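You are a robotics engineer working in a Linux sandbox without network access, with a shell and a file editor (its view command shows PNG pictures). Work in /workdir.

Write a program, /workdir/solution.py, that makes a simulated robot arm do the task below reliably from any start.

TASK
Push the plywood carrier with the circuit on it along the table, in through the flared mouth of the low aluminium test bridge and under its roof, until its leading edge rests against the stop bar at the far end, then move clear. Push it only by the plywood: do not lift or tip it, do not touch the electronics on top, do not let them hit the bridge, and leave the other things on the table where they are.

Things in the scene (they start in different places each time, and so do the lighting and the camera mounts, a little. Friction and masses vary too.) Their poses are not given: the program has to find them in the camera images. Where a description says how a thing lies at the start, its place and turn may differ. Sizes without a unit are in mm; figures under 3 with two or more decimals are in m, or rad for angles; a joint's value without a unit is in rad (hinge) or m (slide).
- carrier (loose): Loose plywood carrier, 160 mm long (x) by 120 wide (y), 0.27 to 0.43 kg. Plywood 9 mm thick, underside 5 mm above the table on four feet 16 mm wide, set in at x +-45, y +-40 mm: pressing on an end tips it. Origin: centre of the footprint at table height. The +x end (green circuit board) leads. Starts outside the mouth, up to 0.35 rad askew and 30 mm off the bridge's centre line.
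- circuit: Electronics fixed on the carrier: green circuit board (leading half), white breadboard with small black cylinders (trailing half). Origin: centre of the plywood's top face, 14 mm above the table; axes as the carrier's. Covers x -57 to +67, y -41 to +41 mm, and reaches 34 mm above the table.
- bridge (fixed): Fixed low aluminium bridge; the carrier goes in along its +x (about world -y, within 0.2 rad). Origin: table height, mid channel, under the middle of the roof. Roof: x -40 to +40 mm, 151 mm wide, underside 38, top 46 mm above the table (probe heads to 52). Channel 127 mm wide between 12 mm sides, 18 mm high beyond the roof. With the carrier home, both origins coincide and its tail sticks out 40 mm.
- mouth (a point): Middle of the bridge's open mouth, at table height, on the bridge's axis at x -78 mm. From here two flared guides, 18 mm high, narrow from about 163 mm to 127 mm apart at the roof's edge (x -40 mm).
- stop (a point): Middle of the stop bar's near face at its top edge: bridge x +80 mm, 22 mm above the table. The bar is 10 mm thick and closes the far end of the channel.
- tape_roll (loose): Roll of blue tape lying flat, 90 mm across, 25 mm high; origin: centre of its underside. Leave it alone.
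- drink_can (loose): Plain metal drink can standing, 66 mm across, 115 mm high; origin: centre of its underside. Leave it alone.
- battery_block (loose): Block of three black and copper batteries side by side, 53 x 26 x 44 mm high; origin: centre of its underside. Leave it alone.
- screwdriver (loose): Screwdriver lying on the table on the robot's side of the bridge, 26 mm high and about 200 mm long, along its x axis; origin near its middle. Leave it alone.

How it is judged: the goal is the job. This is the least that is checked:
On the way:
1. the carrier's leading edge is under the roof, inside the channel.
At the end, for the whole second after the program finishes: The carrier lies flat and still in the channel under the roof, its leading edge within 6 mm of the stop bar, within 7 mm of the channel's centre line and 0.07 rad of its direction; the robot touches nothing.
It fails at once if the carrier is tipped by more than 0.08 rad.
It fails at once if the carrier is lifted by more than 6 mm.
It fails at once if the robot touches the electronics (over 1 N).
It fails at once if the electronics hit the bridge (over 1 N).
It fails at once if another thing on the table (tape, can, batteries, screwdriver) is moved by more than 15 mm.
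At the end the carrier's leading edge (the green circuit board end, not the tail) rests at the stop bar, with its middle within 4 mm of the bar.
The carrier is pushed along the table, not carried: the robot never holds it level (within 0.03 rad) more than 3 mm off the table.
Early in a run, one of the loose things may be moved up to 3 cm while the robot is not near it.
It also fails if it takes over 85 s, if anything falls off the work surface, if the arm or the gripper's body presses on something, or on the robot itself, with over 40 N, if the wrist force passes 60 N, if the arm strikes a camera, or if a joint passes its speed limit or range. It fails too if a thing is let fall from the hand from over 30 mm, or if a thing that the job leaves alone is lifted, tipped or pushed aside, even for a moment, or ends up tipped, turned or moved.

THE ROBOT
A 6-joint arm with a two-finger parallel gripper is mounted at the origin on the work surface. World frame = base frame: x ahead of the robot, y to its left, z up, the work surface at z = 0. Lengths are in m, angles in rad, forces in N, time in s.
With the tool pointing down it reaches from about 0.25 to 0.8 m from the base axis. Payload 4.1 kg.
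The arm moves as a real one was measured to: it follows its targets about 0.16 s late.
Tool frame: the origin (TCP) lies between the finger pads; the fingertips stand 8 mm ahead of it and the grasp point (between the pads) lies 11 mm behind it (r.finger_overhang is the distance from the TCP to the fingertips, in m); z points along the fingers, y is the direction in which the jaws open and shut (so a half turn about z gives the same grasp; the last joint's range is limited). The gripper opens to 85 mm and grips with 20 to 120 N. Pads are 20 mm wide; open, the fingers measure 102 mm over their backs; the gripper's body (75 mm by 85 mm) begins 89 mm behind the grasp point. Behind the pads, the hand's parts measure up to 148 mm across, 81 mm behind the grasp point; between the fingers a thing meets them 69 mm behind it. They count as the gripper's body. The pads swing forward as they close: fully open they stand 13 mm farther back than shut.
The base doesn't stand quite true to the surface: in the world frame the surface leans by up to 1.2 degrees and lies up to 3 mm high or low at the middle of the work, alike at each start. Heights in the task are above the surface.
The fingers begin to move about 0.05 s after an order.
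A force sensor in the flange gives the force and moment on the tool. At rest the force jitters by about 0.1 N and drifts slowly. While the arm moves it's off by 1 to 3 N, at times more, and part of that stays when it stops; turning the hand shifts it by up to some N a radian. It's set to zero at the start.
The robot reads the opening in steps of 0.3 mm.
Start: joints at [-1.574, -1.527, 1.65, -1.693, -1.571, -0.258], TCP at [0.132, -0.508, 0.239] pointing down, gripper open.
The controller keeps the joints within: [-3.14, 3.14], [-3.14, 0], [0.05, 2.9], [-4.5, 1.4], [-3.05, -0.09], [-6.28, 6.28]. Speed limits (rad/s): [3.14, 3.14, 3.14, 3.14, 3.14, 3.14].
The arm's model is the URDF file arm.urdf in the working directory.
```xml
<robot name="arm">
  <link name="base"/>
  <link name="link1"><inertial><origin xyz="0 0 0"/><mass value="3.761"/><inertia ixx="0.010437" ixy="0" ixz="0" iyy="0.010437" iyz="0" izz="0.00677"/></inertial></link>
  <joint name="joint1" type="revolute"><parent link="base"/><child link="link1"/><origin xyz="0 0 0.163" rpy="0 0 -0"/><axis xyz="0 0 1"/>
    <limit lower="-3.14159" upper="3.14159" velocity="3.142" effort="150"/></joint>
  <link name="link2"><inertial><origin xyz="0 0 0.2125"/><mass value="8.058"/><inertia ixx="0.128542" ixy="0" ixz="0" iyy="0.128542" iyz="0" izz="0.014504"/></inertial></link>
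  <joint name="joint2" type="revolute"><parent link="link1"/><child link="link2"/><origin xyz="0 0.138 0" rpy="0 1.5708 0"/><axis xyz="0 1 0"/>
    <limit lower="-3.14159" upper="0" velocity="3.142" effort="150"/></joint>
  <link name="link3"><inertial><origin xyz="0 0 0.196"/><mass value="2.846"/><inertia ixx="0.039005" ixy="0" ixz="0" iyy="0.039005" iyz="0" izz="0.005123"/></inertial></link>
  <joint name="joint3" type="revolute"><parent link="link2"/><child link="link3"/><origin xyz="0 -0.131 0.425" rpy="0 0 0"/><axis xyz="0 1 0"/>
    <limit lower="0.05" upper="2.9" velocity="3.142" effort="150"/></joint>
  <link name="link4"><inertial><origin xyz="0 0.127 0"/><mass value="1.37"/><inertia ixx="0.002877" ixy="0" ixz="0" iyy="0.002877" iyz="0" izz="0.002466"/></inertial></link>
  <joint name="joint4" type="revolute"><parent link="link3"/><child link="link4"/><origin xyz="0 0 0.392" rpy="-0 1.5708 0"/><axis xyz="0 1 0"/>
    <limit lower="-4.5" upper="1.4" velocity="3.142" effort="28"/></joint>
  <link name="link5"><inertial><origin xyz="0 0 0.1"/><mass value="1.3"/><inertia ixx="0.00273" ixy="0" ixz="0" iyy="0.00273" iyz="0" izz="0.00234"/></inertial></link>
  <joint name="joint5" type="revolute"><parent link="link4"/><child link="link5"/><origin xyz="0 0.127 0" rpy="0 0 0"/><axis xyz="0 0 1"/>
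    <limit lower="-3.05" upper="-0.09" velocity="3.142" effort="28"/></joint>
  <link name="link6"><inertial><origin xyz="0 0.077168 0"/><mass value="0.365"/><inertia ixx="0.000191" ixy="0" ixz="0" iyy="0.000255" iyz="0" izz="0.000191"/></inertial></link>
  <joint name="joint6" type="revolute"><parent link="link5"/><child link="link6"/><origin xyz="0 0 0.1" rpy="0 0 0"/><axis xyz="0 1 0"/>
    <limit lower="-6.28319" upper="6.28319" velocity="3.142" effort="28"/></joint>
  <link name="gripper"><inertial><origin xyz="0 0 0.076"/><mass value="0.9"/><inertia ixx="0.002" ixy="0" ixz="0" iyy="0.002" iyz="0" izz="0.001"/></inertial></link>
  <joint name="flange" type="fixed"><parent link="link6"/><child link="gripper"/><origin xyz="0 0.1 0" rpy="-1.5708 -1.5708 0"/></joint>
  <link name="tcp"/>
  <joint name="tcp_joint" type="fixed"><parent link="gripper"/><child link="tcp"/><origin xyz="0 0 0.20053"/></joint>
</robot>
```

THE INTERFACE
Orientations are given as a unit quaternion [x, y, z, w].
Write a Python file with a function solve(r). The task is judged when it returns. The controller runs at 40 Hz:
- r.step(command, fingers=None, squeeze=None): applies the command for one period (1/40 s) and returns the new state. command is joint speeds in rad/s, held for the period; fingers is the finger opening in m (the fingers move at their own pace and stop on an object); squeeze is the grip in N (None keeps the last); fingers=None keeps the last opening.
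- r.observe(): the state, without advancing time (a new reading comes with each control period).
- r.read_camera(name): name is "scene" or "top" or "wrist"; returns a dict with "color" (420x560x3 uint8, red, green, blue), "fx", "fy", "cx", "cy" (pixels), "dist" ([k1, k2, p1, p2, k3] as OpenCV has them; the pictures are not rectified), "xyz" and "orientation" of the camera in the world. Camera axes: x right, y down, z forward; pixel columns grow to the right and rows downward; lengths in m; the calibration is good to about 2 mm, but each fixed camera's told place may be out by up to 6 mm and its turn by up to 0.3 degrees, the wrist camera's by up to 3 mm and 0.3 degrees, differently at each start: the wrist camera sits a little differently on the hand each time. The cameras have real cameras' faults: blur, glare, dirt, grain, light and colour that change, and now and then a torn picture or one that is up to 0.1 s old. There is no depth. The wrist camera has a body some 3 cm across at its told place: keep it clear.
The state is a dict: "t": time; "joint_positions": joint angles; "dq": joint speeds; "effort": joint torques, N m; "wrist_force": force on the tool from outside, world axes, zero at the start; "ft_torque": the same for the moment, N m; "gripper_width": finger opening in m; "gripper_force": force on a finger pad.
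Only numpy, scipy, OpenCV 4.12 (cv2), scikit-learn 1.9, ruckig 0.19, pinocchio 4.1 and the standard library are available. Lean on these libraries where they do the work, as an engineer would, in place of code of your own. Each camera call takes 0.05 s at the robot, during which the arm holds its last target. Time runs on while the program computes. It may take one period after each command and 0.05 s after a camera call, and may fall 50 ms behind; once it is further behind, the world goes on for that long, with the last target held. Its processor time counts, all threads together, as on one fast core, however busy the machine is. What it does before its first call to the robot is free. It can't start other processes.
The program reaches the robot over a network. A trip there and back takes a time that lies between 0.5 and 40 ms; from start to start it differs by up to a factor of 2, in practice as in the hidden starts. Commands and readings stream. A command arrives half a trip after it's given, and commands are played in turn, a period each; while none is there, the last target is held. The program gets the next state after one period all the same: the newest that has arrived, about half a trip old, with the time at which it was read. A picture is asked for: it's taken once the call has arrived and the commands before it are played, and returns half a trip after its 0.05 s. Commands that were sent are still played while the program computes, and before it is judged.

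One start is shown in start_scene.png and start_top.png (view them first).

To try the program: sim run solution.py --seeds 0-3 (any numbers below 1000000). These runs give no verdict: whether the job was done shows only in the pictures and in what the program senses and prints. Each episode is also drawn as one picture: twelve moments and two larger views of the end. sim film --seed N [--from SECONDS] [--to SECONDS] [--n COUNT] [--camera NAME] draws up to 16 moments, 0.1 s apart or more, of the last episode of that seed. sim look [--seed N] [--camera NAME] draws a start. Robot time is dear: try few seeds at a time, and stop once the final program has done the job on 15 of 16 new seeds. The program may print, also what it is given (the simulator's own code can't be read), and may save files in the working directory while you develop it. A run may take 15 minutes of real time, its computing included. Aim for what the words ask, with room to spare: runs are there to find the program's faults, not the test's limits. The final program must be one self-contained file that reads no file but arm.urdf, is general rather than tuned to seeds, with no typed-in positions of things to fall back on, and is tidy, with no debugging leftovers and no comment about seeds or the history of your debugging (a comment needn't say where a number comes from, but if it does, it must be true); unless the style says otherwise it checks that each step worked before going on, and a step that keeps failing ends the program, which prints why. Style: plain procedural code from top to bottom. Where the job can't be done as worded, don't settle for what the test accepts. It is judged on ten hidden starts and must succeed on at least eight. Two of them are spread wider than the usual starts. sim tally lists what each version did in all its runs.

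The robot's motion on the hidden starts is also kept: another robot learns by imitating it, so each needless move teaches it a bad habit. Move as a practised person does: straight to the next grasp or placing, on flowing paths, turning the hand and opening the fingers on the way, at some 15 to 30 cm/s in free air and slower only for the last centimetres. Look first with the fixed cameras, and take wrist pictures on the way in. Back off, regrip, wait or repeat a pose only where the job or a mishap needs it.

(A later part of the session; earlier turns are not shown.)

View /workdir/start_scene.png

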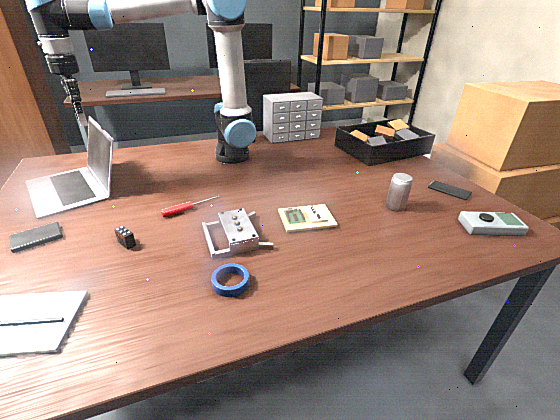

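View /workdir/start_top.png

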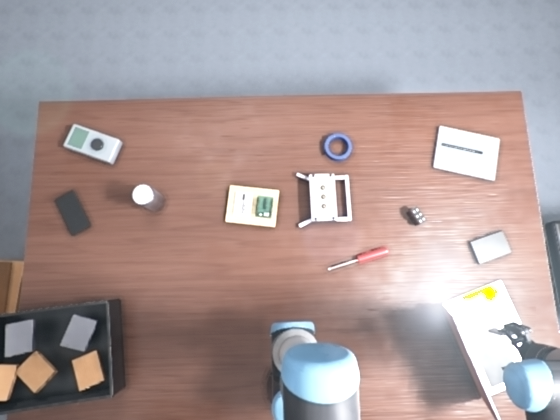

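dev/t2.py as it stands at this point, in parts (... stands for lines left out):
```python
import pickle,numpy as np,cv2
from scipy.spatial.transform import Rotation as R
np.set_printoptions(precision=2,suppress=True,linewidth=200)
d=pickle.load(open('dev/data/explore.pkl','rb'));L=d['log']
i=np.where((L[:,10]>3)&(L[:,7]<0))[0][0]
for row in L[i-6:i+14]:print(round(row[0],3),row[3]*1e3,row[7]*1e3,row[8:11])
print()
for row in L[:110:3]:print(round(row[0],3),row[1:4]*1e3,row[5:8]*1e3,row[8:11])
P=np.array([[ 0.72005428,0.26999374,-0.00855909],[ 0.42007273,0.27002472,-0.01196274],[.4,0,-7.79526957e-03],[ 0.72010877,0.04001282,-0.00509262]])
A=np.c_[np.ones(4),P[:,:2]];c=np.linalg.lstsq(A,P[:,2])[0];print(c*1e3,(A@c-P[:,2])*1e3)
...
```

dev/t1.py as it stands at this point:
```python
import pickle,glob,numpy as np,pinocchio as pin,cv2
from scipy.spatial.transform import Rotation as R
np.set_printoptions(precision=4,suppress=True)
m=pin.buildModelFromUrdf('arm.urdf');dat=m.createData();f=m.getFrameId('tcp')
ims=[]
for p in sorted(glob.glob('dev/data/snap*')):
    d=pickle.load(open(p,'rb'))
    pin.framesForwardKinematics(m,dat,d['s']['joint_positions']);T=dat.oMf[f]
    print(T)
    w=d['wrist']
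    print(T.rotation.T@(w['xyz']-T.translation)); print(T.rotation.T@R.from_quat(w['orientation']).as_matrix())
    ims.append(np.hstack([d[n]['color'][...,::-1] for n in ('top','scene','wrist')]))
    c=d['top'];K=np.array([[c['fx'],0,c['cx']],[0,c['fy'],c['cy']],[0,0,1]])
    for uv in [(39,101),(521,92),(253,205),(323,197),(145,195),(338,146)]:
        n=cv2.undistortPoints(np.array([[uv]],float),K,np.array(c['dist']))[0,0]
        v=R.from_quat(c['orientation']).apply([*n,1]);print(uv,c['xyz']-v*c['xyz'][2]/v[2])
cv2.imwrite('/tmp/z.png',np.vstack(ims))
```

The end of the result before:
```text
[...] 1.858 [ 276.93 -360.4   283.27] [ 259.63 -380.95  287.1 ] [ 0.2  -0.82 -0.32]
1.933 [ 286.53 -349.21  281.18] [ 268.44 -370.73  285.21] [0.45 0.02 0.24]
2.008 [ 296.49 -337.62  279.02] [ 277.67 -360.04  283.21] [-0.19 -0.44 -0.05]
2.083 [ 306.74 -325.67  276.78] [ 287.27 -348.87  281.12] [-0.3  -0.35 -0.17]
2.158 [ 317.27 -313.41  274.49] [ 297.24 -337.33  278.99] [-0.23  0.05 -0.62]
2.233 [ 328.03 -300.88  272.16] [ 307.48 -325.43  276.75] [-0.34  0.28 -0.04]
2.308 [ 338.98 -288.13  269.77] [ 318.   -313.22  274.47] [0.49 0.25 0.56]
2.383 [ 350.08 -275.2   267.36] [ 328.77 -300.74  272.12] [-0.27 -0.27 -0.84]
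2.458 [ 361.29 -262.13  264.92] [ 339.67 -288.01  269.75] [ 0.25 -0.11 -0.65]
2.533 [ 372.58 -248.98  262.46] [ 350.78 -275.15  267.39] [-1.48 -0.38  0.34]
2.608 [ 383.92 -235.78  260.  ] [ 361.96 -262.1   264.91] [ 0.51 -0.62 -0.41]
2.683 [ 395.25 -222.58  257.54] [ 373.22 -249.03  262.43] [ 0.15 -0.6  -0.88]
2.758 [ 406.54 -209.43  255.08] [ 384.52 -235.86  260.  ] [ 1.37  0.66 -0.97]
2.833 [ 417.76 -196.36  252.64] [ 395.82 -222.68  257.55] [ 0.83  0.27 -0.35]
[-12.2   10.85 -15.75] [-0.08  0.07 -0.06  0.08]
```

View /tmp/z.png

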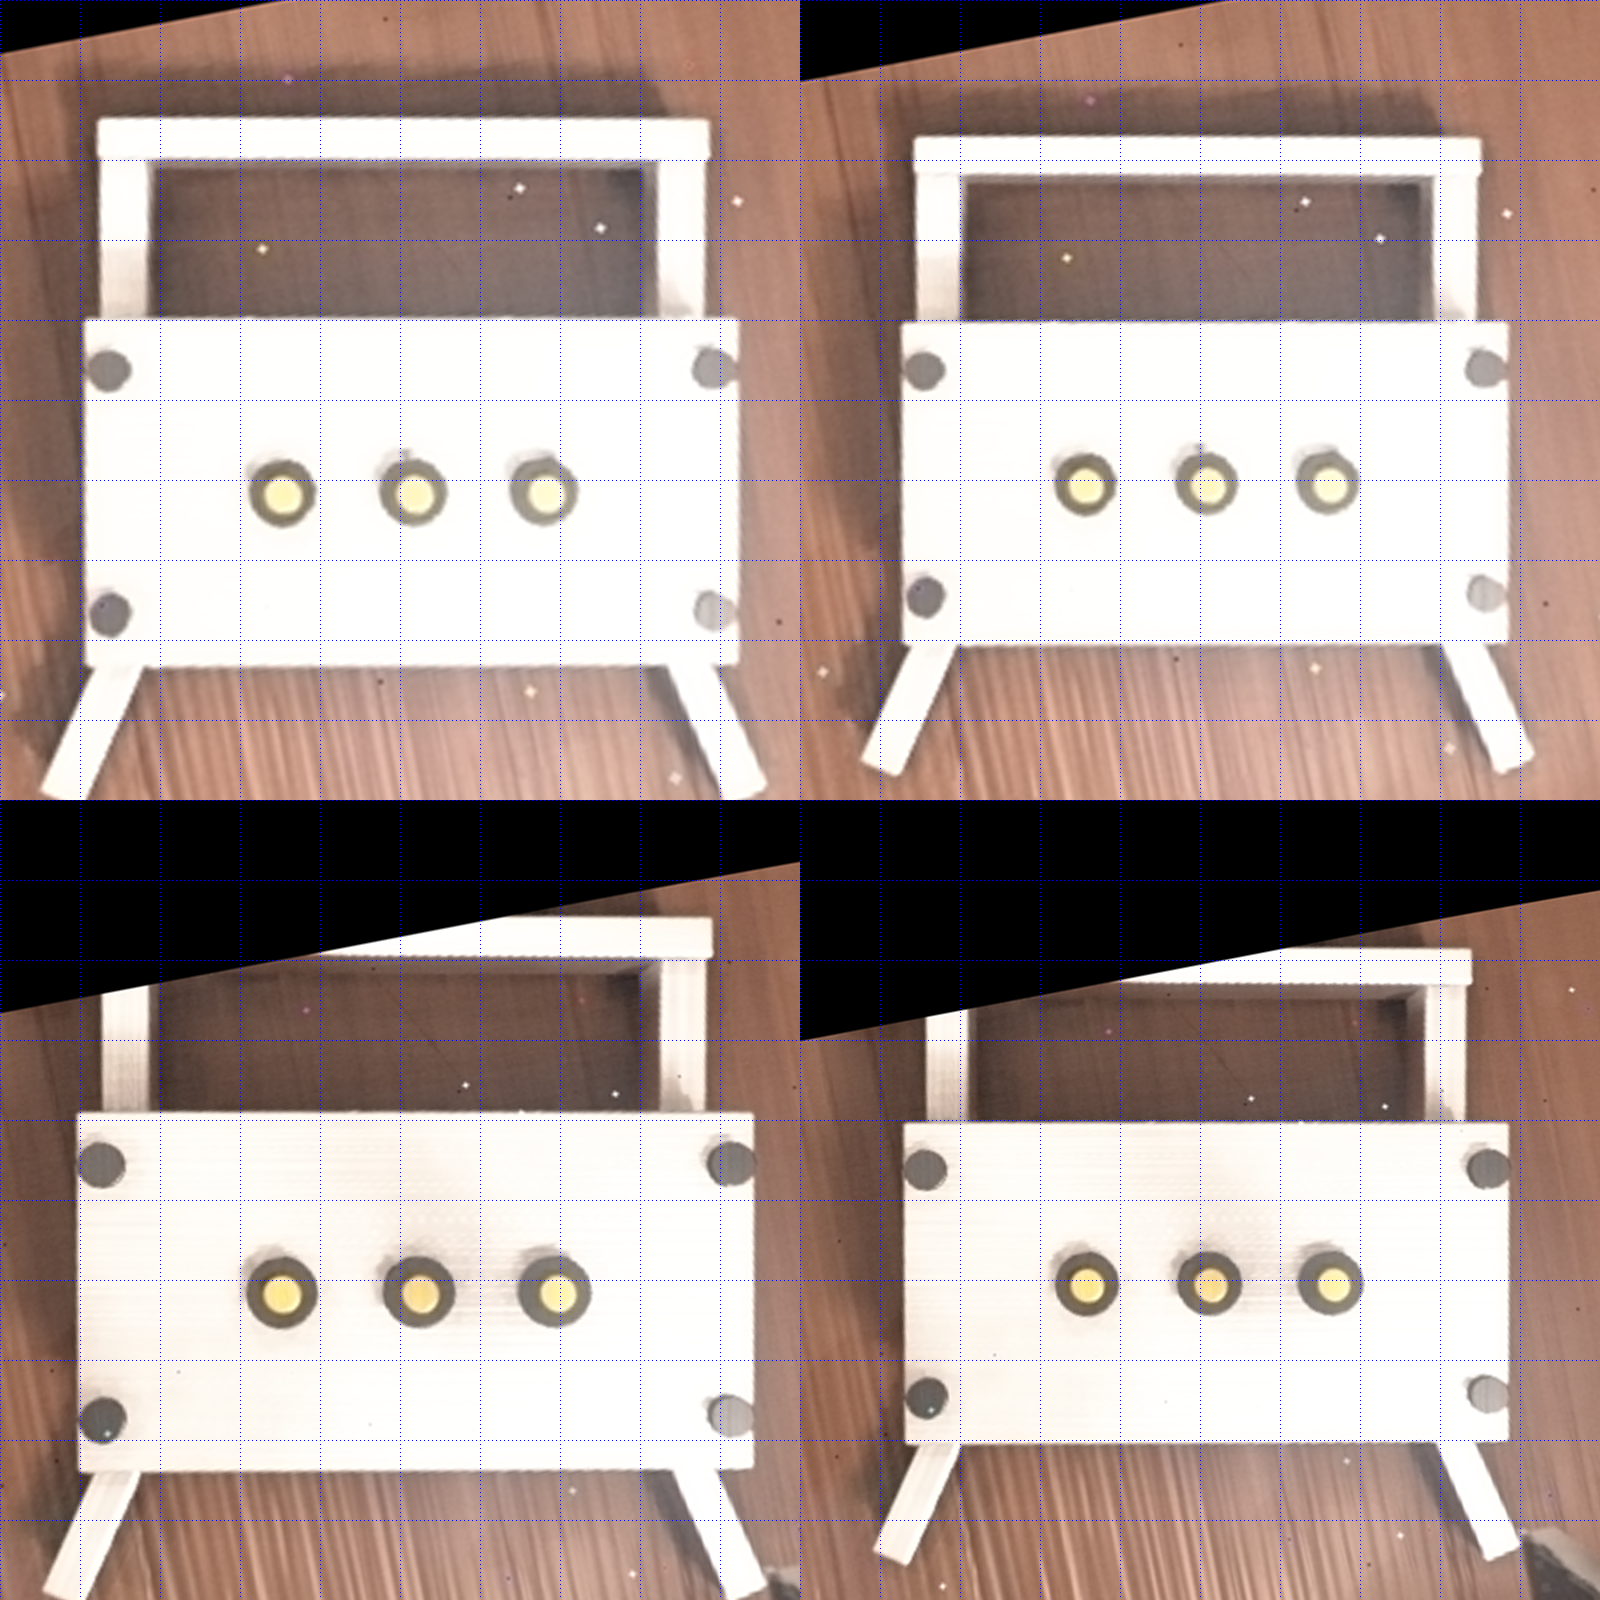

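```bash
cd /workdir; mkdir -p dev/looks; for s in $(seq 100 179); do p=$(sim look --seed $s --camera top | awk '{print $2}'); mv $p dev/looks/top_$s.png; done; ls dev/looks | wc -l
for i in 1 2 4 5 6 7 8 9 10 11 12 13 14 15; do cp pics/look_$i.png dev/looks/top_0$(printf %02d $i).png; done
```

```bash
cd /workdir; cat > dev/vis.py <<'E'
import cv2, numpy as np, pinocchio as pin
from scipy.spatial.transform import Rotation
TABLE = pin.SE3(Rotation.from_rotvec([-0.01575, -0.01085, 0]).as_matrix(), np.array([0, 0, -0.0076]))

def turn(a):
    return np.array([[np.cos(a), -np.sin(a)], [np.sin(a), np.cos(a)]])
def place(pose, pts):
    return np.asarray(pts) @ turn(pose[2]).T + pose[:2]
def compose(a, b):
    return np.r_[place(a, b[:2]), a[2] + b[2]]
def relative(a, b):
    return np.r_[(b[:2] - a[:2]) @ turn(a[2]), b[2] - a[2]]

def edge_model(segments):
    rows = []
    for x0, y0, x1, y1, top, bottom in segments:
        length = np.hypot(x1 - x0, y1 - y0)
        n = max(2, round(length / 4))
        for u in (np.arange(n) + 0.5) / n:
            x, y = x0 + u * (x1 - x0), y0 + u * (y1 - y0)
            nx, ny = (y1 - y0) / length, (x0 - x1) / length
            rows += [[x / 1e3, s * y / 1e3, top / 1e3, bottom / 1e3, nx, s * ny] for s in (1, -1)]
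    return np.array(rows)

CARRIER_EDGES = edge_model([(80, 0, 80, 58, 14, 5), (78, 60, -78, 60, 14, 5), (-80, 58, -80, 0, 14, 5)])
BRIDGE_EDGES = edge_model([
    (40, 0, 40, 58, 46, 38), (38, 75.5, -38, 75.5, 46, 0), (-40, 58, -40, 0, 46, 38),
    (90, 0, 90, 74, 22, 0), (80, 60, 80, 0, 22, 0),
    (78, 75.5, 48, 75.5, 18, 0), (48, 63.5, 78, 63.5, 18, 0),
    (-77, 81, -50, 68.2, 18, 0), (-47, 77.9, -73, 90.2, 18, 0), (-73.7, 90.5, -78, 81.5, 18, 0)])
HAND_OUTLINE = np.array([[0, 420], [60, 340], [140, 330], [205, 245], [243, 245], [243, 310], [230, 365], [270, 385], [420, 385],
                         [430, 365], [385, 300], [385, 245], [420, 245], [520, 330], [560, 335], [560, 420]])

def plan_view(shot, centre, half, cell, wrist):
    eye = TABLE.actInv(np.asarray(shot["xyz"], float))
    axes = TABLE.rotation.T @ Rotation.from_quat(shot["orientation"]).as_matrix()
    corner = np.asarray(centre) - half
    to_ray = axes.T @ np.array([[cell, 0, corner[0] - eye[0]], [0, cell, corner[1] - eye[1]], [0, 0, -eye[2]]])
    lens = np.array([[shot["fx"], 0, shot["cx"]], [0, shot["fy"], shot["cy"]], [0, 0, 1]])
    size = tuple(int(n) for n in 2 * np.asarray(half) / cell)
    u, v = cv2.initUndistortRectifyMap(lens, np.asarray(shot["dist"], float), np.linalg.inv(to_ray), np.eye(3), size, cv2.CV_32FC1)
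    color = shot["color"]
    clear = np.ones(color.shape[:2], np.uint8)
    if wrist:
        color = cv2.medianBlur(color, 3)
        cv2.fillPoly(clear, [HAND_OUTLINE], 0)
    color = cv2.remap(color, u, v, cv2.INTER_LINEAR, borderMode=cv2.BORDER_REPLICATE)
    clear = cv2.erode(cv2.remap(clear, u, v, cv2.INTER_NEAREST), np.ones((5, 5), np.uint8))
    grey = cv2.GaussianBlur(cv2.cvtColor(color, cv2.COLOR_RGB2GRAY).astype(np.float32), (0, 0), 0.8)
    slope = np.dstack([cv2.Sobel(grey, -1, 1, 0), cv2.Sobel(grey, -1, 0, 1)]) * clear[..., None]
    return dict(eye=eye, corner=corner, cell=cell, color=color, clear=clear, slope=slope)

def edges_in_view(view, model, pose):
    eye = view["eye"]
    xy, normal = place(pose, model[:, :2]), model[:, 4:] @ turn(pose[2]).T
    top, bottom = [eye[:2] + (xy - eye[:2]) * eye[2] / (eye[2] - model[:, [k]]) for k in (2, 3)]
    side = np.sum((bottom - top) * normal, 1) / view["cell"]
    return (top - view["corner"]) / view["cell"], normal, side

def search(view, model, centre, reach, yaws, shrink):
    slope = cv2.resize(view["slope"], None, fx=1/shrink, fy=1/shrink, interpolation=cv2.INTER_AREA)
    size = np.linalg.norm(slope, axis=2, keepdims=True)
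    field = cv2.GaussianBlur(slope / (size + 3 * np.median(size[size>0]) + 1), (0, 0), 0.7)
    cell = view['cell'] * shrink
    rad = int(0.15 / cell); span = (np.asarray(reach) / cell).astype(int)
    mid = (np.asarray(centre) - view['corner']) / view['cell']
    mid_s = (mid + .5) / shrink - .5
    shift = np.array([[1, 0, rad + span[0] - mid_s[0]], [0, 1, rad + span[1] - mid_s[1]]])
    field = cv2.warpAffine(field, shift, tuple(2 * (rad + span) + 1))
    best = (-1, None)
    for yaw in yaws:
        px, normal, _ = edges_in_view(view, model, np.r_[centre, yaw])
        ij = np.clip(np.rint((px - mid) / shrink).astype(int) + rad, 0, 2 * rad)
        stencil = np.zeros((2 * rad + 1, 2 * rad + 1, 2), np.float32)
        np.add.at(stencil, (ij[:, 1], ij[:, 0]), -normal / len(model))
        _, score, _, at = cv2.minMaxLoc(cv2.matchTemplate(field, stencil, cv2.TM_CCORR))
        if score > best[0]:
            best = (score, np.r_[centre + (np.array(at) - span) * cell, yaw])
    return best

def refine(view, model, pose):
    cell = view['cell']
    for reach in (5, 3, 2, 2):
        px, normal, side = edges_in_view(view, model, pose)
        steps = np.arange(-reach, reach + .1, .25)
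        at = (px[:, None] + normal[:, None] * steps[:, None]).astype(np.float32)
        fall = -np.sum(cv2.remap(view['slope'], at, None, cv2.INTER_CUBIC) * normal[:, None], 2)
        seen = cv2.remap(view['clear'], at, None, cv2.INTER_NEAREST).all(1)
        k = fall.argmax(1); strength = fall.max(1)
        if seen.sum() < 20: return pose, 0, 0
        found = seen & (k > 0) & (k < len(steps) - 1) & (strength > 0.25 * np.median(strength[seen]))
        gap = steps[k] * cell
        arm = place(pose, model[:, :2]) - pose[:2]
        grow = view['eye'][2] / (view['eye'][2] - model[:, 2:3])
        A = np.c_[normal, arm[:, 0] * normal[:, 1] - arm[:, 1] * normal[:, 0], np.sum(arm * normal, 1)] * grow
        base = found * np.where(side > 1, 0.3, 1.0)
        w = base
        for _ in range(5):
            x = np.linalg.solve(A.T @ (A * w[:, None]) + np.diag([1e-2, 1e-2, 1e-4, 1e-3]), A.T @ (w * gap))
            miss = (gap - A @ x) / cell
            w = base / (1 + (miss / 0.5) ** 2)
        pose = pose + x[:3]
    return pose, np.sum(found & (abs(miss) < 1)) / seen.sum(), seen.mean(), x[3]

def draw(view, items, k=2):
    im = cv2.resize(view['color'][..., ::-1], None, fx=k, fy=k, interpolation=cv2.INTER_CUBIC)
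    for model, pose in items:
        for p in edges_in_view(view, model, pose)[0]:
            cv2.circle(im, tuple(np.rint((p + .5) * k - .5).astype(int).tolist()), 1 if k>2 else 0, (0, 0, 255), -1)
    return im
E
cat > dev/t3.py <<'E'
import sys,glob,pickle,time;sys.path.insert(0,'dev')
from vis import *
np.set_printoptions(precision=3,suppress=True,linewidth=200);cv2.setNumThreads(1)
d=pickle.load(open('dev/data/explore.pkl','rb'));cal=d['pics'][0]
ims=[];res=[]
for f in sorted(glob.glob('dev/looks/*.png')):
    s=dict(cal,color=cv2.imread(f)[...,::-1].copy());t=time.time()
    v=plan_view(s,[.55,.05],np.array([.4,.55]),.003,False)
    sb,b=search(v,BRIDGE_EDGES,np.array([.55,-.05]),[.25,.3],-np.pi/2+np.arange(-.36,.37,.06),1)
    b,qb,_,gb=refine(v,BRIDGE_EDGES,b)
    sc,c=search(v,CARRIER_EDGES,place(b,[-.26,0]),[.13,.13],b[2]+np.arange(-.6,.61,.06),1)
    c,qc,_,gc=refine(v,CARRIER_EDGES,c)
    print(f[-7:],'%.2f %.2f | %.2f %.2f'%(sb,qb,sc,qc),b+[0,0,np.pi/2],relative(b,c),'%.2f'%(time.time()-t))
    ims.append(draw(v,[(BRIDGE_EDGES,b),(CARRIER_EDGES,c)],1)[70:330,30:230]);res.append(np.r_[b,relative(b,c)])
res=np.array(res);np.save('dev/data/starts.npy',res);print(res.min(0),res.max(0))
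while len(ims)%12:ims.append(ims[0]*0)
cv2.imwrite('/tmp/z.png',np.vstack([np.hstack(ims[i:i+12]) for i in range(0,len(ims),12)]))
E
python dev/t3.py
```

View /tmp/z.png

```text
80
```

```text
001.png 0.84 0.96 | 0.88 1.00 [0.445 0.041 0.192] [-0.243 -0.005 -0.063] 0.24
002.png 0.77 0.99 | 0.85 1.00 [ 0.447 -0.021 -0.186] [-0.224  0.014 -0.313] 0.23
004.png 0.81 0.97 | 0.86 1.00 [ 0.57  -0.179  0.001] [-0.259 -0.004 -0.235] 0.29
005.png 0.83 0.96 | 0.86 1.00 [ 0.504 -0.179 -0.186] [-0.221 -0.007 -0.23 ] 0.29
006.png 0.80 0.96 | 0.87 1.00 [ 0.599 -0.195 -0.083] [-0.263 -0.006 -0.318] 0.27
007.png 0.80 0.99 | 0.83 1.00 [ 0.506 -0.09  -0.066] [-0.199  0.008 -0.12 ] 0.22
008.png 0.83 0.92 | 0.87 1.00 [ 0.536 -0.093 -0.143] [-0.246  0.021  0.225] 0.22
009.png 0.86 0.97 | 0.87 1.00 [ 0.545 -0.067  0.081] [-0.207 -0.006 -0.086] 0.20
010.png 0.61 0.74 | 0.68 1.00 [ 0.645 -0.213  0.125] [-0.215  0.024  0.293] 0.23
011.png 0.81 0.80 | 0.87 1.00 [ 0.51  -0.03  -0.181] [-0.23  -0.022  0.245] 0.22
012.png 0.70 0.71 | 0.70 1.00 [ 0.593 -0.205 -0.186] [-0.251  0.024 -0.259] 0.21
013.png 0.80 0.83 | 0.87 1.00 [ 0.45   0.007 -0.145] [-0.242 -0.016 -0.267] 0.27
014.png 0.77 0.98 | 0.82 1.00 [ 0.665 -0.171 -0.095] [-0.261  0.026 -0.347] 0.23
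015.png 0.82 1.00 | 0.85 1.00 [ 0.45  -0.005  0.114] [-0.222  0.003  0.154] 0.23
100.png 0.80 0.96 | 0.86 1.00 [ 0.525 -0.172 -0.17 ] [-0.199  0.005  0.29 ] 0.20
101.png 0.84 0.88 | 0.87 1.00 [ 0.652 -0.201  0.016] [-0.25   0.024 -0.09 ] 0.20
102.png 0.83 0.79 | 0.87 1.00 [ 0.519 -0.087 -0.067] [-0.216 -0.003  0.049] 0.20
103.png 0.80 0.77 | 0.83 1.00 [ 0.492 -0.038  0.149] [-0.208 -0.024  0.117] 0.21
104.png 0.84 0.98 | 0.88 1.00 [ 0.631  0.004 -0.161] [-0.244  0.016 -0.063] 0.21
105.png 0.79 0.88 | 0.82 1.00 [ 0.506 -0.038 -0.018] [-0.241 -0.018  0.028] 0.22
106.png 0.82 0.99 | 0.88 1.00 [ 0.475 -0.176  0.007] [-0.198 -0.021 -0.215] 0.21
107.png 0.78 0.91 | 0.86 1.00 [ 0.569 -0.181  0.09 ] [-0.229 -0.026  0.345] 0.23
108.png 0.84 0.96 | 0.88 1.00 [ 0.534 -0.158 -0.096] [-0.253 -0.027  0.279] 0.20
109.png 0.74 0.69 | 0.83 1.00 [ 0.608 -0.112 -0.096] [-0.226 -0.017 -0.   ] 0.21
110.png 0.78 0.73 | 0.88 1.00 [ 0.652 -0.167 -0.004] [-0.251  0.022  0.143] 0.21
111.png 0.83 1.00 | 0.86 1.00 [ 0.478 -0.132  0.071] [-0.211 -0.023  0.329] 0.22
112.png 0.82 0.98 | 0.87 1.00 [ 0.538 -0.037 -0.212] [-0.262 -0.001 -0.168] 0.21
113.png 0.82 0.99 | 0.88 1.00 [ 0.617 -0.101  0.042] [-0.231  0.029 -0.23 ] 0.20
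114.png 0.84 0.98 | 0.87 1.00 [ 0.454 -0.071  0.058] [-0.228  0.009  0.013] 0.22
115.png 0.75 0.96 | 0.78 1.00 [ 0.662 -0.162  0.136] [-0.271 -0.025 -0.058] 0.23
116.png 0.78 0.79 | 0.83 1.00 [0.482 0.043 0.202] [-0.235  0.007  0.035] 0.20
117.png 0.85 0.94 | 0.87 1.00 [ 0.6   -0.167 -0.06 ] [-0.232 -0.013 -0.075] 0.21
118.png 0.79 0.95 | 0.83 1.00 [ 0.604 -0.138 -0.093] [-0.231 -0.028  0.304] 0.20
119.png 0.75 0.72 | 0.83 1.00 [ 0.674 -0.025 -0.144] [-0.216 -0.029 -0.336] 0.20
120.png 0.77 0.75 | 0.81 1.00 [ 0.613 -0.165  0.068] [-0.224  0.004 -0.09 ] 0.21
121.png 0.77 0.96 | 0.87 1.00 [ 0.422 -0.166  0.04 ] [-0.225  0.017 -0.08 ] 0.23
122.png 0.82 0.99 | 0.84 1.00 [ 0.647 -0.132 -0.098] [-0.206  0.001 -0.296] 0.23
123.png 0.76 0.98 | 0.83 1.00 [ 0.64  -0.106 -0.134] [-0.252  0.018 -0.155] 0.22
124.png 0.82 0.77 | 0.88 1.00 [ 0.664 -0.177  0.099] [-0.223  0.026  0.066] 0.21
125.png 0.84 0.98 | 0.90 1.00 [ 0.587 -0.021 -0.107] [-0.261  0.017  0.259] 0.21
126.png 0.78 0.78 | 0.85 1.00 [ 0.596 -0.136  0.193] [-0.255 -0.025  0.313] 0.21
127.png 0.82 1.00 | 0.90 1.00 [ 0.509 -0.172  0.144] [-0.243  0.004  0.223] 0.20
128.png 0.84 0.80 | 0.89 1.00 [ 0.533 -0.002 -0.041] [-0.26   0.005  0.241] 0.20
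129.png 0.81 1.00 | 0.87 1.00 [ 0.437 -0.174  0.175] [-0.211  0.017 -0.102] 0.24
130.png 0.76 0.96 | 0.86 1.00 [ 0.531 -0.163 -0.058] [-0.211 -0.002  0.003] 0.21
131.png 0.83 0.99 | 0.87 1.00 [ 0.622 -0.043 -0.156] [-0.258  0.028  0.059] 0.21
132.png 0.82 0.83 | 0.85 1.00 [ 0.574 -0.105  0.176] [-0.209  0.007  0.301] 0.21
133.png 0.78 0.99 | 0.87 1.00 [ 0.434 -0.064  0.035] [-0.22  -0.015  0.261] 0.22
134.png 0.79 0.99 | 0.76 1.00 [ 0.573 -0.086  0.113] [-0.246  0.018  0.114] 0.21
135.png 0.82 0.83 | 0.86 1.00 [ 0.48  -0.138  0.199] [-0.25  -0.019  0.003] 0.21
136.png 0.84 0.97 | 0.87 1.00 [ 0.532 -0.081 -0.052] [-0.211  0.    -0.195] 0.21
137.png 0.82 0.99 | 0.89 1.00 [ 0.484 -0.14   0.058] [-0.231 -0.002 -0.108] 0.20
138.png 0.80 0.96 | 0.84 1.00 [ 0.46  -0.117  0.187] [-0.205  0.006 -0.232] 0.20
139.png 0.76 0.97 | 0.85 1.00 [ 0.626 -0.198 -0.208] [-0.199 -0.024 -0.187] 0.20
140.png 0.83 0.89 | 0.85 1.00 [ 0.6   -0.135 -0.121] [-0.228  0.003 -0.195] 0.21
141.png 0.84 0.95 | 0.86 1.00 [ 0.539 -0.019 -0.135] [-0.23   0.006 -0.145] 0.22
142.png 0.85 0.93 | 0.87 1.00 [ 0.527 -0.085  0.186] [-0.217  0.025 -0.172] 0.20
143.png 0.84 0.99 | 0.82 1.00 [0.542 0.004 0.071] [-0.221  0.023 -0.264] 0.21
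144.png 0.79 1.00 | 0.84 1.00 [ 0.472 -0.199 -0.152] [-0.246 -0.026  0.229] 0.21
145.png 0.83 0.95 | 0.89 1.00 [ 0.621 -0.241 -0.11 ] [-0.208  0.009  0.189] 0.21
146.png 0.84 0.93 | 0.87 1.00 [ 0.653 -0.127 -0.071] [-0.205 -0.019  0.151] 0.22
147.png 0.76 0.73 | 0.89 1.00 [ 0.614 -0.208  0.025] [-0.211 -0.013  0.139] 0.22
148.png 0.83 0.96 | 0.88 1.00 [ 0.473 -0.162  0.085] [-0.239  0.025 -0.193] 0.21
149.png 0.82 0.90 | 0.83 1.00 [ 0.542 -0.123  0.071] [-0.234 -0.018  0.345] 0.22
150.png 0.83 0.99 | 0.90 1.00 [ 0.423 -0.126 -0.092] [-0.222  0.015 -0.276] 0.21
151.png 0.77 0.99 | 0.86 1.00 [ 0.439 -0.045  0.039] [-0.23  -0.001  0.282] 0.20
152.png 0.79 0.97 | 0.87 1.00 [ 0.505 -0.245  0.026] [-0.228  0.015 -0.084] 0.21
153.png 0.85 1.00 | 0.84 1.00 [ 0.458 -0.02   0.122] [-0.237  0.027  0.058] 0.21
154.png 0.84 0.86 | 0.89 1.00 [ 0.522 -0.045 -0.138] [-0.204 -0.025  0.262] 0.22
155.png 0.82 1.00 | 0.80 1.00 [ 0.427 -0.06   0.042] [-0.252  0.013  0.257] 0.21
156.png 0.84 0.99 | 0.89 1.00 [ 0.576 -0.118 -0.151] [-0.245  0.015  0.168] 0.21
157.png 0.83 0.96 | 0.85 1.00 [ 0.448  0.001 -0.136] [-0.244  0.023  0.151] 0.21
158.png 0.85 0.98 | 0.90 1.00 [0.555 0.009 0.035] [-0.215  0.028  0.342] 0.21
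159.png 0.82 1.00 | 0.86 1.00 [ 0.49  -0.12  -0.084] [-0.195 -0.008  0.291] 0.21
160.png 0.75 0.93 | 0.78 1.00 [ 0.528 -0.156  0.018] [-0.222 -0.01  -0.338] 0.20
161.png 0.83 1.00 | 0.89 1.00 [ 0.585 -0.061 -0.092] [-0.223 -0.021 -0.175] 0.21
162.png 0.75 0.98 | 0.81 1.00 [ 0.549 -0.132  0.089] [-0.265  0.005 -0.201] 0.21
163.png 0.82 0.74 | 0.83 1.00 [ 0.63  -0.075  0.132] [-0.247 -0.    -0.286] 0.21
164.png 0.77 1.00 | 0.89 1.00 [ 0.458 -0.241 -0.15 ] [-0.254  0.027 -0.323] 0.20
165.png 0.85 0.99 | 0.89 1.00 [ 0.542 -0.119  0.149] [-0.207 -0.022  0.339] 0.20
166.png 0.83 1.00 | 0.88 1.00 [ 0.432 -0.035 -0.144] [-0.201  0.01  -0.242] 0.21
167.png 0.76 0.75 | 0.84 1.00 [ 0.564 -0.04  -0.141] [-0.209 -0.008  0.218] 0.22
168.png 0.76 0.74 | 0.85 1.00 [ 0.612 -0.119  0.108] [-0.223 -0.009 -0.005] 0.21
169.png 0.86 0.98 | 0.89 1.00 [ 0.589 -0.041  0.073] [-0.25  -0.018  0.152] 0.22
170.png 0.86 0.99 | 0.87 1.00 [ 0.615 -0.032  0.17 ] [-0.252  0.027 -0.308] 0.23
171.png 0.84 0.98 | 0.83 1.00 [ 0.489  0.029 -0.078] [-0.211  0.004 -0.041] 0.24
172.png 0.85 0.97 | 0.87 1.00 [ 0.51  -0.125 -0.064] [-0.235 -0.007  0.044] 0.23
173.png 0.80 0.84 | 0.88 1.00 [ 0.579  0.008 -0.022] [-0.243  0.008 -0.194] 0.21
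174.png 0.81 0.98 | 0.87 1.00 [ 0.662 -0.206 -0.019] [-0.259  0.003  0.276] 0.21
175.png 0.83 0.96 | 0.86 1.00 [ 0.465 -0.069 -0.163] [-0.255 -0.011 -0.19 ] 0.23
176.png 0.84 0.99 | 0.85 1.00 [ 0.582 -0.023  0.118] [-0.211 -0.008 -0.222] 0.22
177.png 0.80 0.95 | 0.90 1.00 [ 0.632 -0.154 -0.018] [-0.207 -0.02   0.286] 0.22
178.png 0.84 0.99 | 0.90 1.00 [ 0.608 -0.058  0.094] [-0.244  0.005  0.174] 0.22
179.png 0.84 1.00 | 0.87 1.00 [ 0.579 -0.023 -0.174] [-0.212 -0.021  0.264] 0.23
[ 0.422 -0.245 -1.783 -0.271 -0.029 -0.347] [ 0.674  0.043 -1.369 -0.195  0.029  0.345]
```

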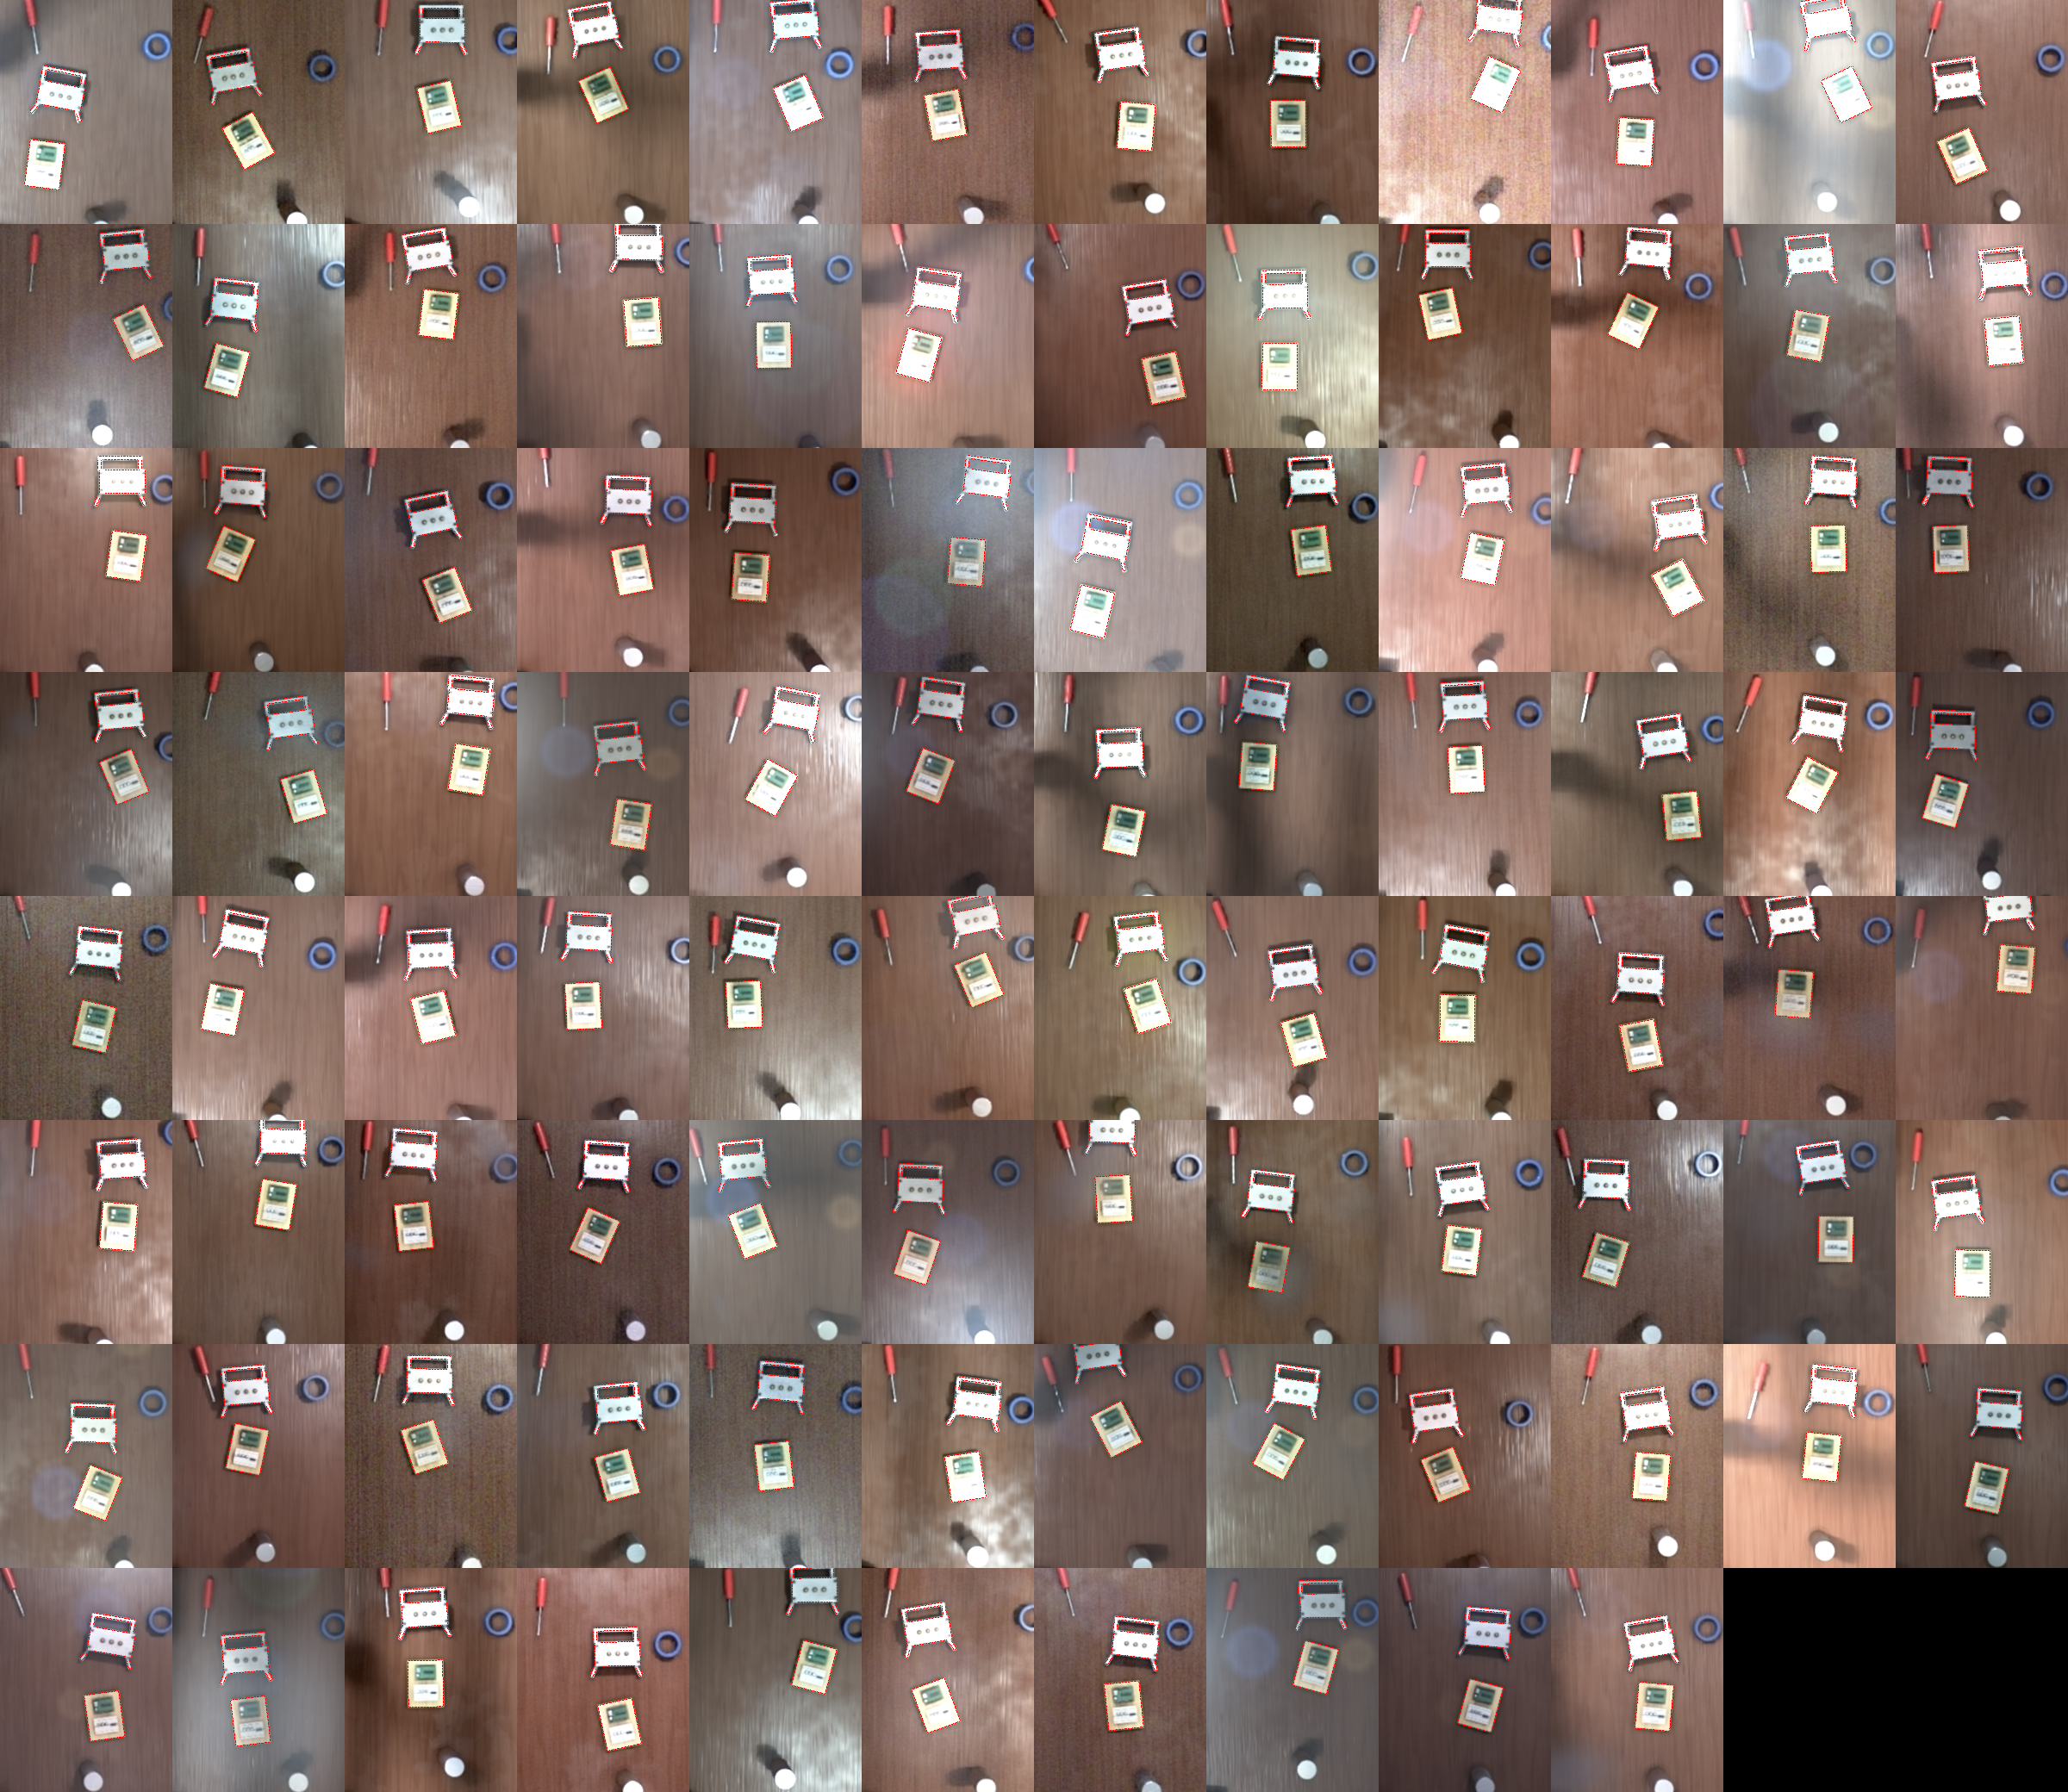

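```bash
cd /workdir; cat > dev/plan.py <<'E'
import numpy as np, time
from scipy.interpolate import BSpline
from scipy.optimize import least_squares
FEET=np.array([[.045,.04],[.045,-.04],[-.045,.04],[-.045,-.04]])
SPAN=.046; MU=.7
U=np.linspace(0,1,31)
BASIS=BSpline.design_matrix(U,np.r_[0,0,0,np.linspace(0,1,8),1,1,1],3).toarray()
def strain(path,feet,lever):
    d=np.diff(path,axis=-2);a=(path[...,1:,2]+path[...,:-1,2])/2
    v=(d[...,0]+1j*d[...,1])*np.exp(-1j*a);f=feet[:,0]+1j*feet[:,1]
    slide=v[...,None]+1j*d[...,2:]*f;slide/=abs(slide)
    F=slide.sum(-1);M=(f.conj()*slide).imag.sum(-1);fx=np.maximum(F.real,.05)
    return np.concatenate([F.imag/fx/MU,(M+lever*F.imag)/fx/SPAN],-1)
G=np.array([-.078+.0815j,-.04+.0635j,-.0737+.0905j]);G=np.r_[G,G.conj()]
def clear(path):
    p=(path[...,0]+1j*path[...,1])[...,None];e=np.exp(1j*path[...,2:])
    q=(G-p)/e;dx=abs(q.real)-.08;dy=abs(q.imag)-.06
    a=np.hypot(np.maximum(dx,0),np.maximum(dy,0))+np.minimum(np.maximum(dx,dy),0)
    c=p+e*np.array([.08+.06j,.08-.06j])
    b=np.maximum(np.maximum(.0635-abs(c.imag),(.0635+(-.04-c.real)*18/38-abs(c.imag))*.9),-.078-c.real)
    return np.concatenate([a,b],-1)
def plan(s,end=-.095):
    xs=s[0]+U*(end-s[0])
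    def paths(z):
        z=np.atleast_2d(z).reshape(-1,7,2)*[.05,1];n=len(z)
        k=np.concatenate([np.tile(s[1:],(n,1,1)),z,np.zeros((n,2,2))],1)
        return np.concatenate([np.tile(xs[:,None],(n,1,1)),BASIS@k],-1)
    def res(z):
        p=paths(z);st=strain(p,FEET,.08);n=len(p)
        want=np.interp(xs,[-.16,-.12],[.007,.0035])[:,None]
        return np.concatenate([.3*st,st**3,500*np.maximum(want-clear(p),0).reshape(n,-1),(np.diff(p[...,1:]/[.08,1],2,axis=1)*60).reshape(n,-1)],1)
    def jac(z):
        r=res(np.vstack([z,z+1e-6*np.eye(len(z))]));return (r[1:]-r[0]).T/1e-6
    z0=np.outer(np.linspace(1,0,9)[1:-1],s[1:]/[.05,1]).ravel()
    o=least_squares(lambda z:res(z)[0],z0,jac,max_nfev=25,ftol=1e-3)
    p=paths(o.x)[0];st=abs(strain(p,FEET,.08))
    return p,st[:30].max()*MU,st[30:].max(),clear(p).min(),o.nfev
if __name__=='__main__':
    for x in (-.17,-.195,-.23,-.265):
        print('x',x)
        for y in (0,.015,.03,.045,.06):
            o=[]
            for a in (-.45,-.35,0,.2,.35,.45):
                t=time.process_time();p,mu,sp,c,n=plan(np.array([x,y,a]));o.append('%.2f %.2f %4.1f %2dms'%(mu,sp,c*1e3,(time.process_time()-t)*1e3))
            print('%.3f'%y,' | '.join(o))
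E
OMP_NUM_THREADS=1 python dev/plan.py
cat > dev/t4.py <<'E'
import sys,glob,pickle,time;sys.path.insert(0,'dev')
from vis import *
np.set_printoptions(precision=3,suppress=True,linewidth=200)
d=pickle.load(open(sorted(glob.glob('dev/data/snap*'))[1],'rb'))
def ray(c,uv):
    K=np.array([[c['fx'],0,c['cx']],[0,c['fy'],c['cy']],[0,0,1]])
    n=cv2.undistortPoints(np.array([[uv]],float),K,np.array(c['dist']))[0,0]
    v=Rotation.from_quat(c['orientation']).apply([*n,1]);return c['xyz'],v/np.linalg.norm(v)
def tri(*rs):
    A=sum(np.eye(3)-np.outer(v,v) for o,v in rs);b=sum((np.eye(3)-np.outer(v,v))@o for o,v in rs);return np.linalg.solve(A,b)
print('laptop top corner',tri(ray(d['wrist'],(170,325)),ray(d['scene'],(100,141))),tri(ray(d['top'],(433,317)),ray(d['scene'],(100,141))))
cv2.imwrite('/tmp/z.png',np.hstack([cv2.resize(d['scene']['color'][80:230,0:150,::-1],None,fx=5,fy=5),cv2.resize(d['top']['color'][270:420,400:550,::-1],None,fx=5,fy=5)]))
E
python dev/t4.py
```

View /tmp/z.png

```text
x -0.17
0.000 0.19 0.97  3.2 18ms | 0.14 0.64  3.4 12ms | 0.00 0.00  3.5  1ms | 0.07 0.37  3.4 10ms | 0.14 0.64  3.4 15ms | 0.19 0.97  3.2 18ms
0.015 0.09 0.46  3.4  9ms | 0.10 0.27  3.4  7ms | 0.19 0.39  3.4 10ms | 0.29 1.00  3.3 22ms | 0.53 1.29 -0.1 30ms | 0.62 1.54 -1.8 33ms
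0.030 0.24 0.25  3.3  8ms | 0.25 0.26  3.3 10ms | 0.74 1.24 -0.2 21ms | 0.77 1.59 -4.3 35ms | 0.91 1.83 -7.3 33ms | 0.79 1.81 -10.1 31ms
0.045 0.34 0.41  3.2 11ms | 0.39 0.59  3.1 10ms | 0.74 1.61 -6.4 36ms | 0.92 1.76 -12.3 27ms | 1.00 1.90 -15.1 19ms | 0.80 1.89 -19.2 34ms
0.060 0.42 1.18 -0.6 20ms | 0.60 1.70 -3.7 32ms | 1.02 1.82 -14.1 35ms | 0.98 1.89 -18.4 28ms | 1.05 2.11 -22.2 29ms | 0.60 1.89 -21.6 33ms
x -0.195
0.000 0.21 0.59  3.3 10ms | 0.13 0.48  3.4  8ms | 0.00 0.00  3.5  1ms | 0.07 0.34  3.5  8ms | 0.13 0.48  3.4  8ms | 0.21 0.59  3.3 11ms
0.015 0.03 0.42  3.4  7ms | 0.05 0.29  3.4 10ms | 0.13 0.31  3.4 10ms | 0.22 0.52  3.3 12ms | 0.24 0.82  3.3 20ms | 0.24 1.02  3.2 32ms
0.030 0.14 0.17  3.4  5ms | 0.16 0.17  3.4  7ms | 0.27 0.49  3.3 11ms | 0.30 0.94  3.3 26ms | 0.58 1.36  2.9 35ms | 0.82 1.58  1.7 32ms
0.045 0.23 0.23  3.3 11ms | 0.26 0.33  3.3  9ms | 0.34 0.90  3.2 23ms | 0.89 1.61 -1.1 34ms | 0.98 1.80 -2.2 33ms | 0.97 1.78 -5.5 33ms
0.060 0.32 0.42  3.2 13ms | 0.35 0.52  3.2 13ms | 0.92 1.68 -1.9 35ms | 0.97 1.83 -5.3 27ms | 1.00 1.77 -12.5 34ms | 1.03 1.81 -15.4 33ms
x -0.23
0.000 0.16 0.55  3.4  9ms | 0.12 0.48  3.4  8ms | 0.00 0.00  3.5  1ms | 0.09 0.32  3.5  6ms | 0.12 0.48  3.4  9ms | 0.16 0.55  3.4  9ms
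0.015 0.09 0.44  3.4  8ms | 0.07 0.33  3.4  7ms | 0.11 0.25  3.5  9ms | 0.16 0.47  3.4  9ms | 0.22 0.57  3.4 10ms | 0.27 0.64  3.3 11ms
0.030 0.07 0.28  3.4  7ms | 0.09 0.11  3.4  5ms | 0.18 0.42  3.4 11ms | 0.26 0.57  3.4 10ms | 0.30 0.67  3.3 10ms | 0.32 0.77  3.3 13ms
0.045 0.15 0.14  3.4  7ms | 0.17 0.16  3.4  7ms | 0.27 0.53  3.3  9ms | 0.33 0.67  3.3 11ms | 0.34 0.84  3.2 15ms | 0.36 1.03  3.3 17ms
0.060 0.22 0.22  3.4  7ms | 0.24 0.34  3.3 11ms | 0.34 0.62  3.3 15ms | 0.37 0.78  3.2 29ms | 0.40 1.02  3.1 38ms | 0.53 1.25 -0.2 29ms
x -0.265
0.000 0.15 0.55  3.4  8ms | 0.15 0.48  3.4  6ms | 0.00 0.00  3.5  1ms | 0.11 0.32  3.5  6ms | 0.15 0.48  3.4  7ms | 0.15 0.55  3.4 10ms
0.015 0.14 0.47  3.4  6ms | 0.11 0.36  3.5  5ms | 0.09 0.20  3.5  6ms | 0.16 0.45  3.4  7ms | 0.18 0.56  3.4  8ms | 0.22 0.63  3.4  9ms
0.030 0.09 0.35  3.4  6ms | 0.06 0.19  3.5  7ms | 0.16 0.37  3.5  8ms | 0.21 0.54  3.4  9ms | 0.24 0.63  3.3  9ms | 0.28 0.67  3.3 10ms
0.045 0.10 0.17  3.4  7ms | 0.12 0.11  3.4 11ms | 0.21 0.49  3.4  9ms | 0.26 0.61  3.3 10ms | 0.31 0.68  3.3 14ms | 0.34 0.73  3.3 13ms
0.060 0.16 0.14  3.4  9ms | 0.18 0.22  3.4  7ms | 0.26 0.57  3.4  8ms | 0.32 0.67  3.3 10ms | 0.35 0.74  3.3 14ms | 0.37 0.78  3.3 14ms
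laptop top corner [ 0.204 -0.447  0.219] [ 0.231 -0.415  0.212]
```

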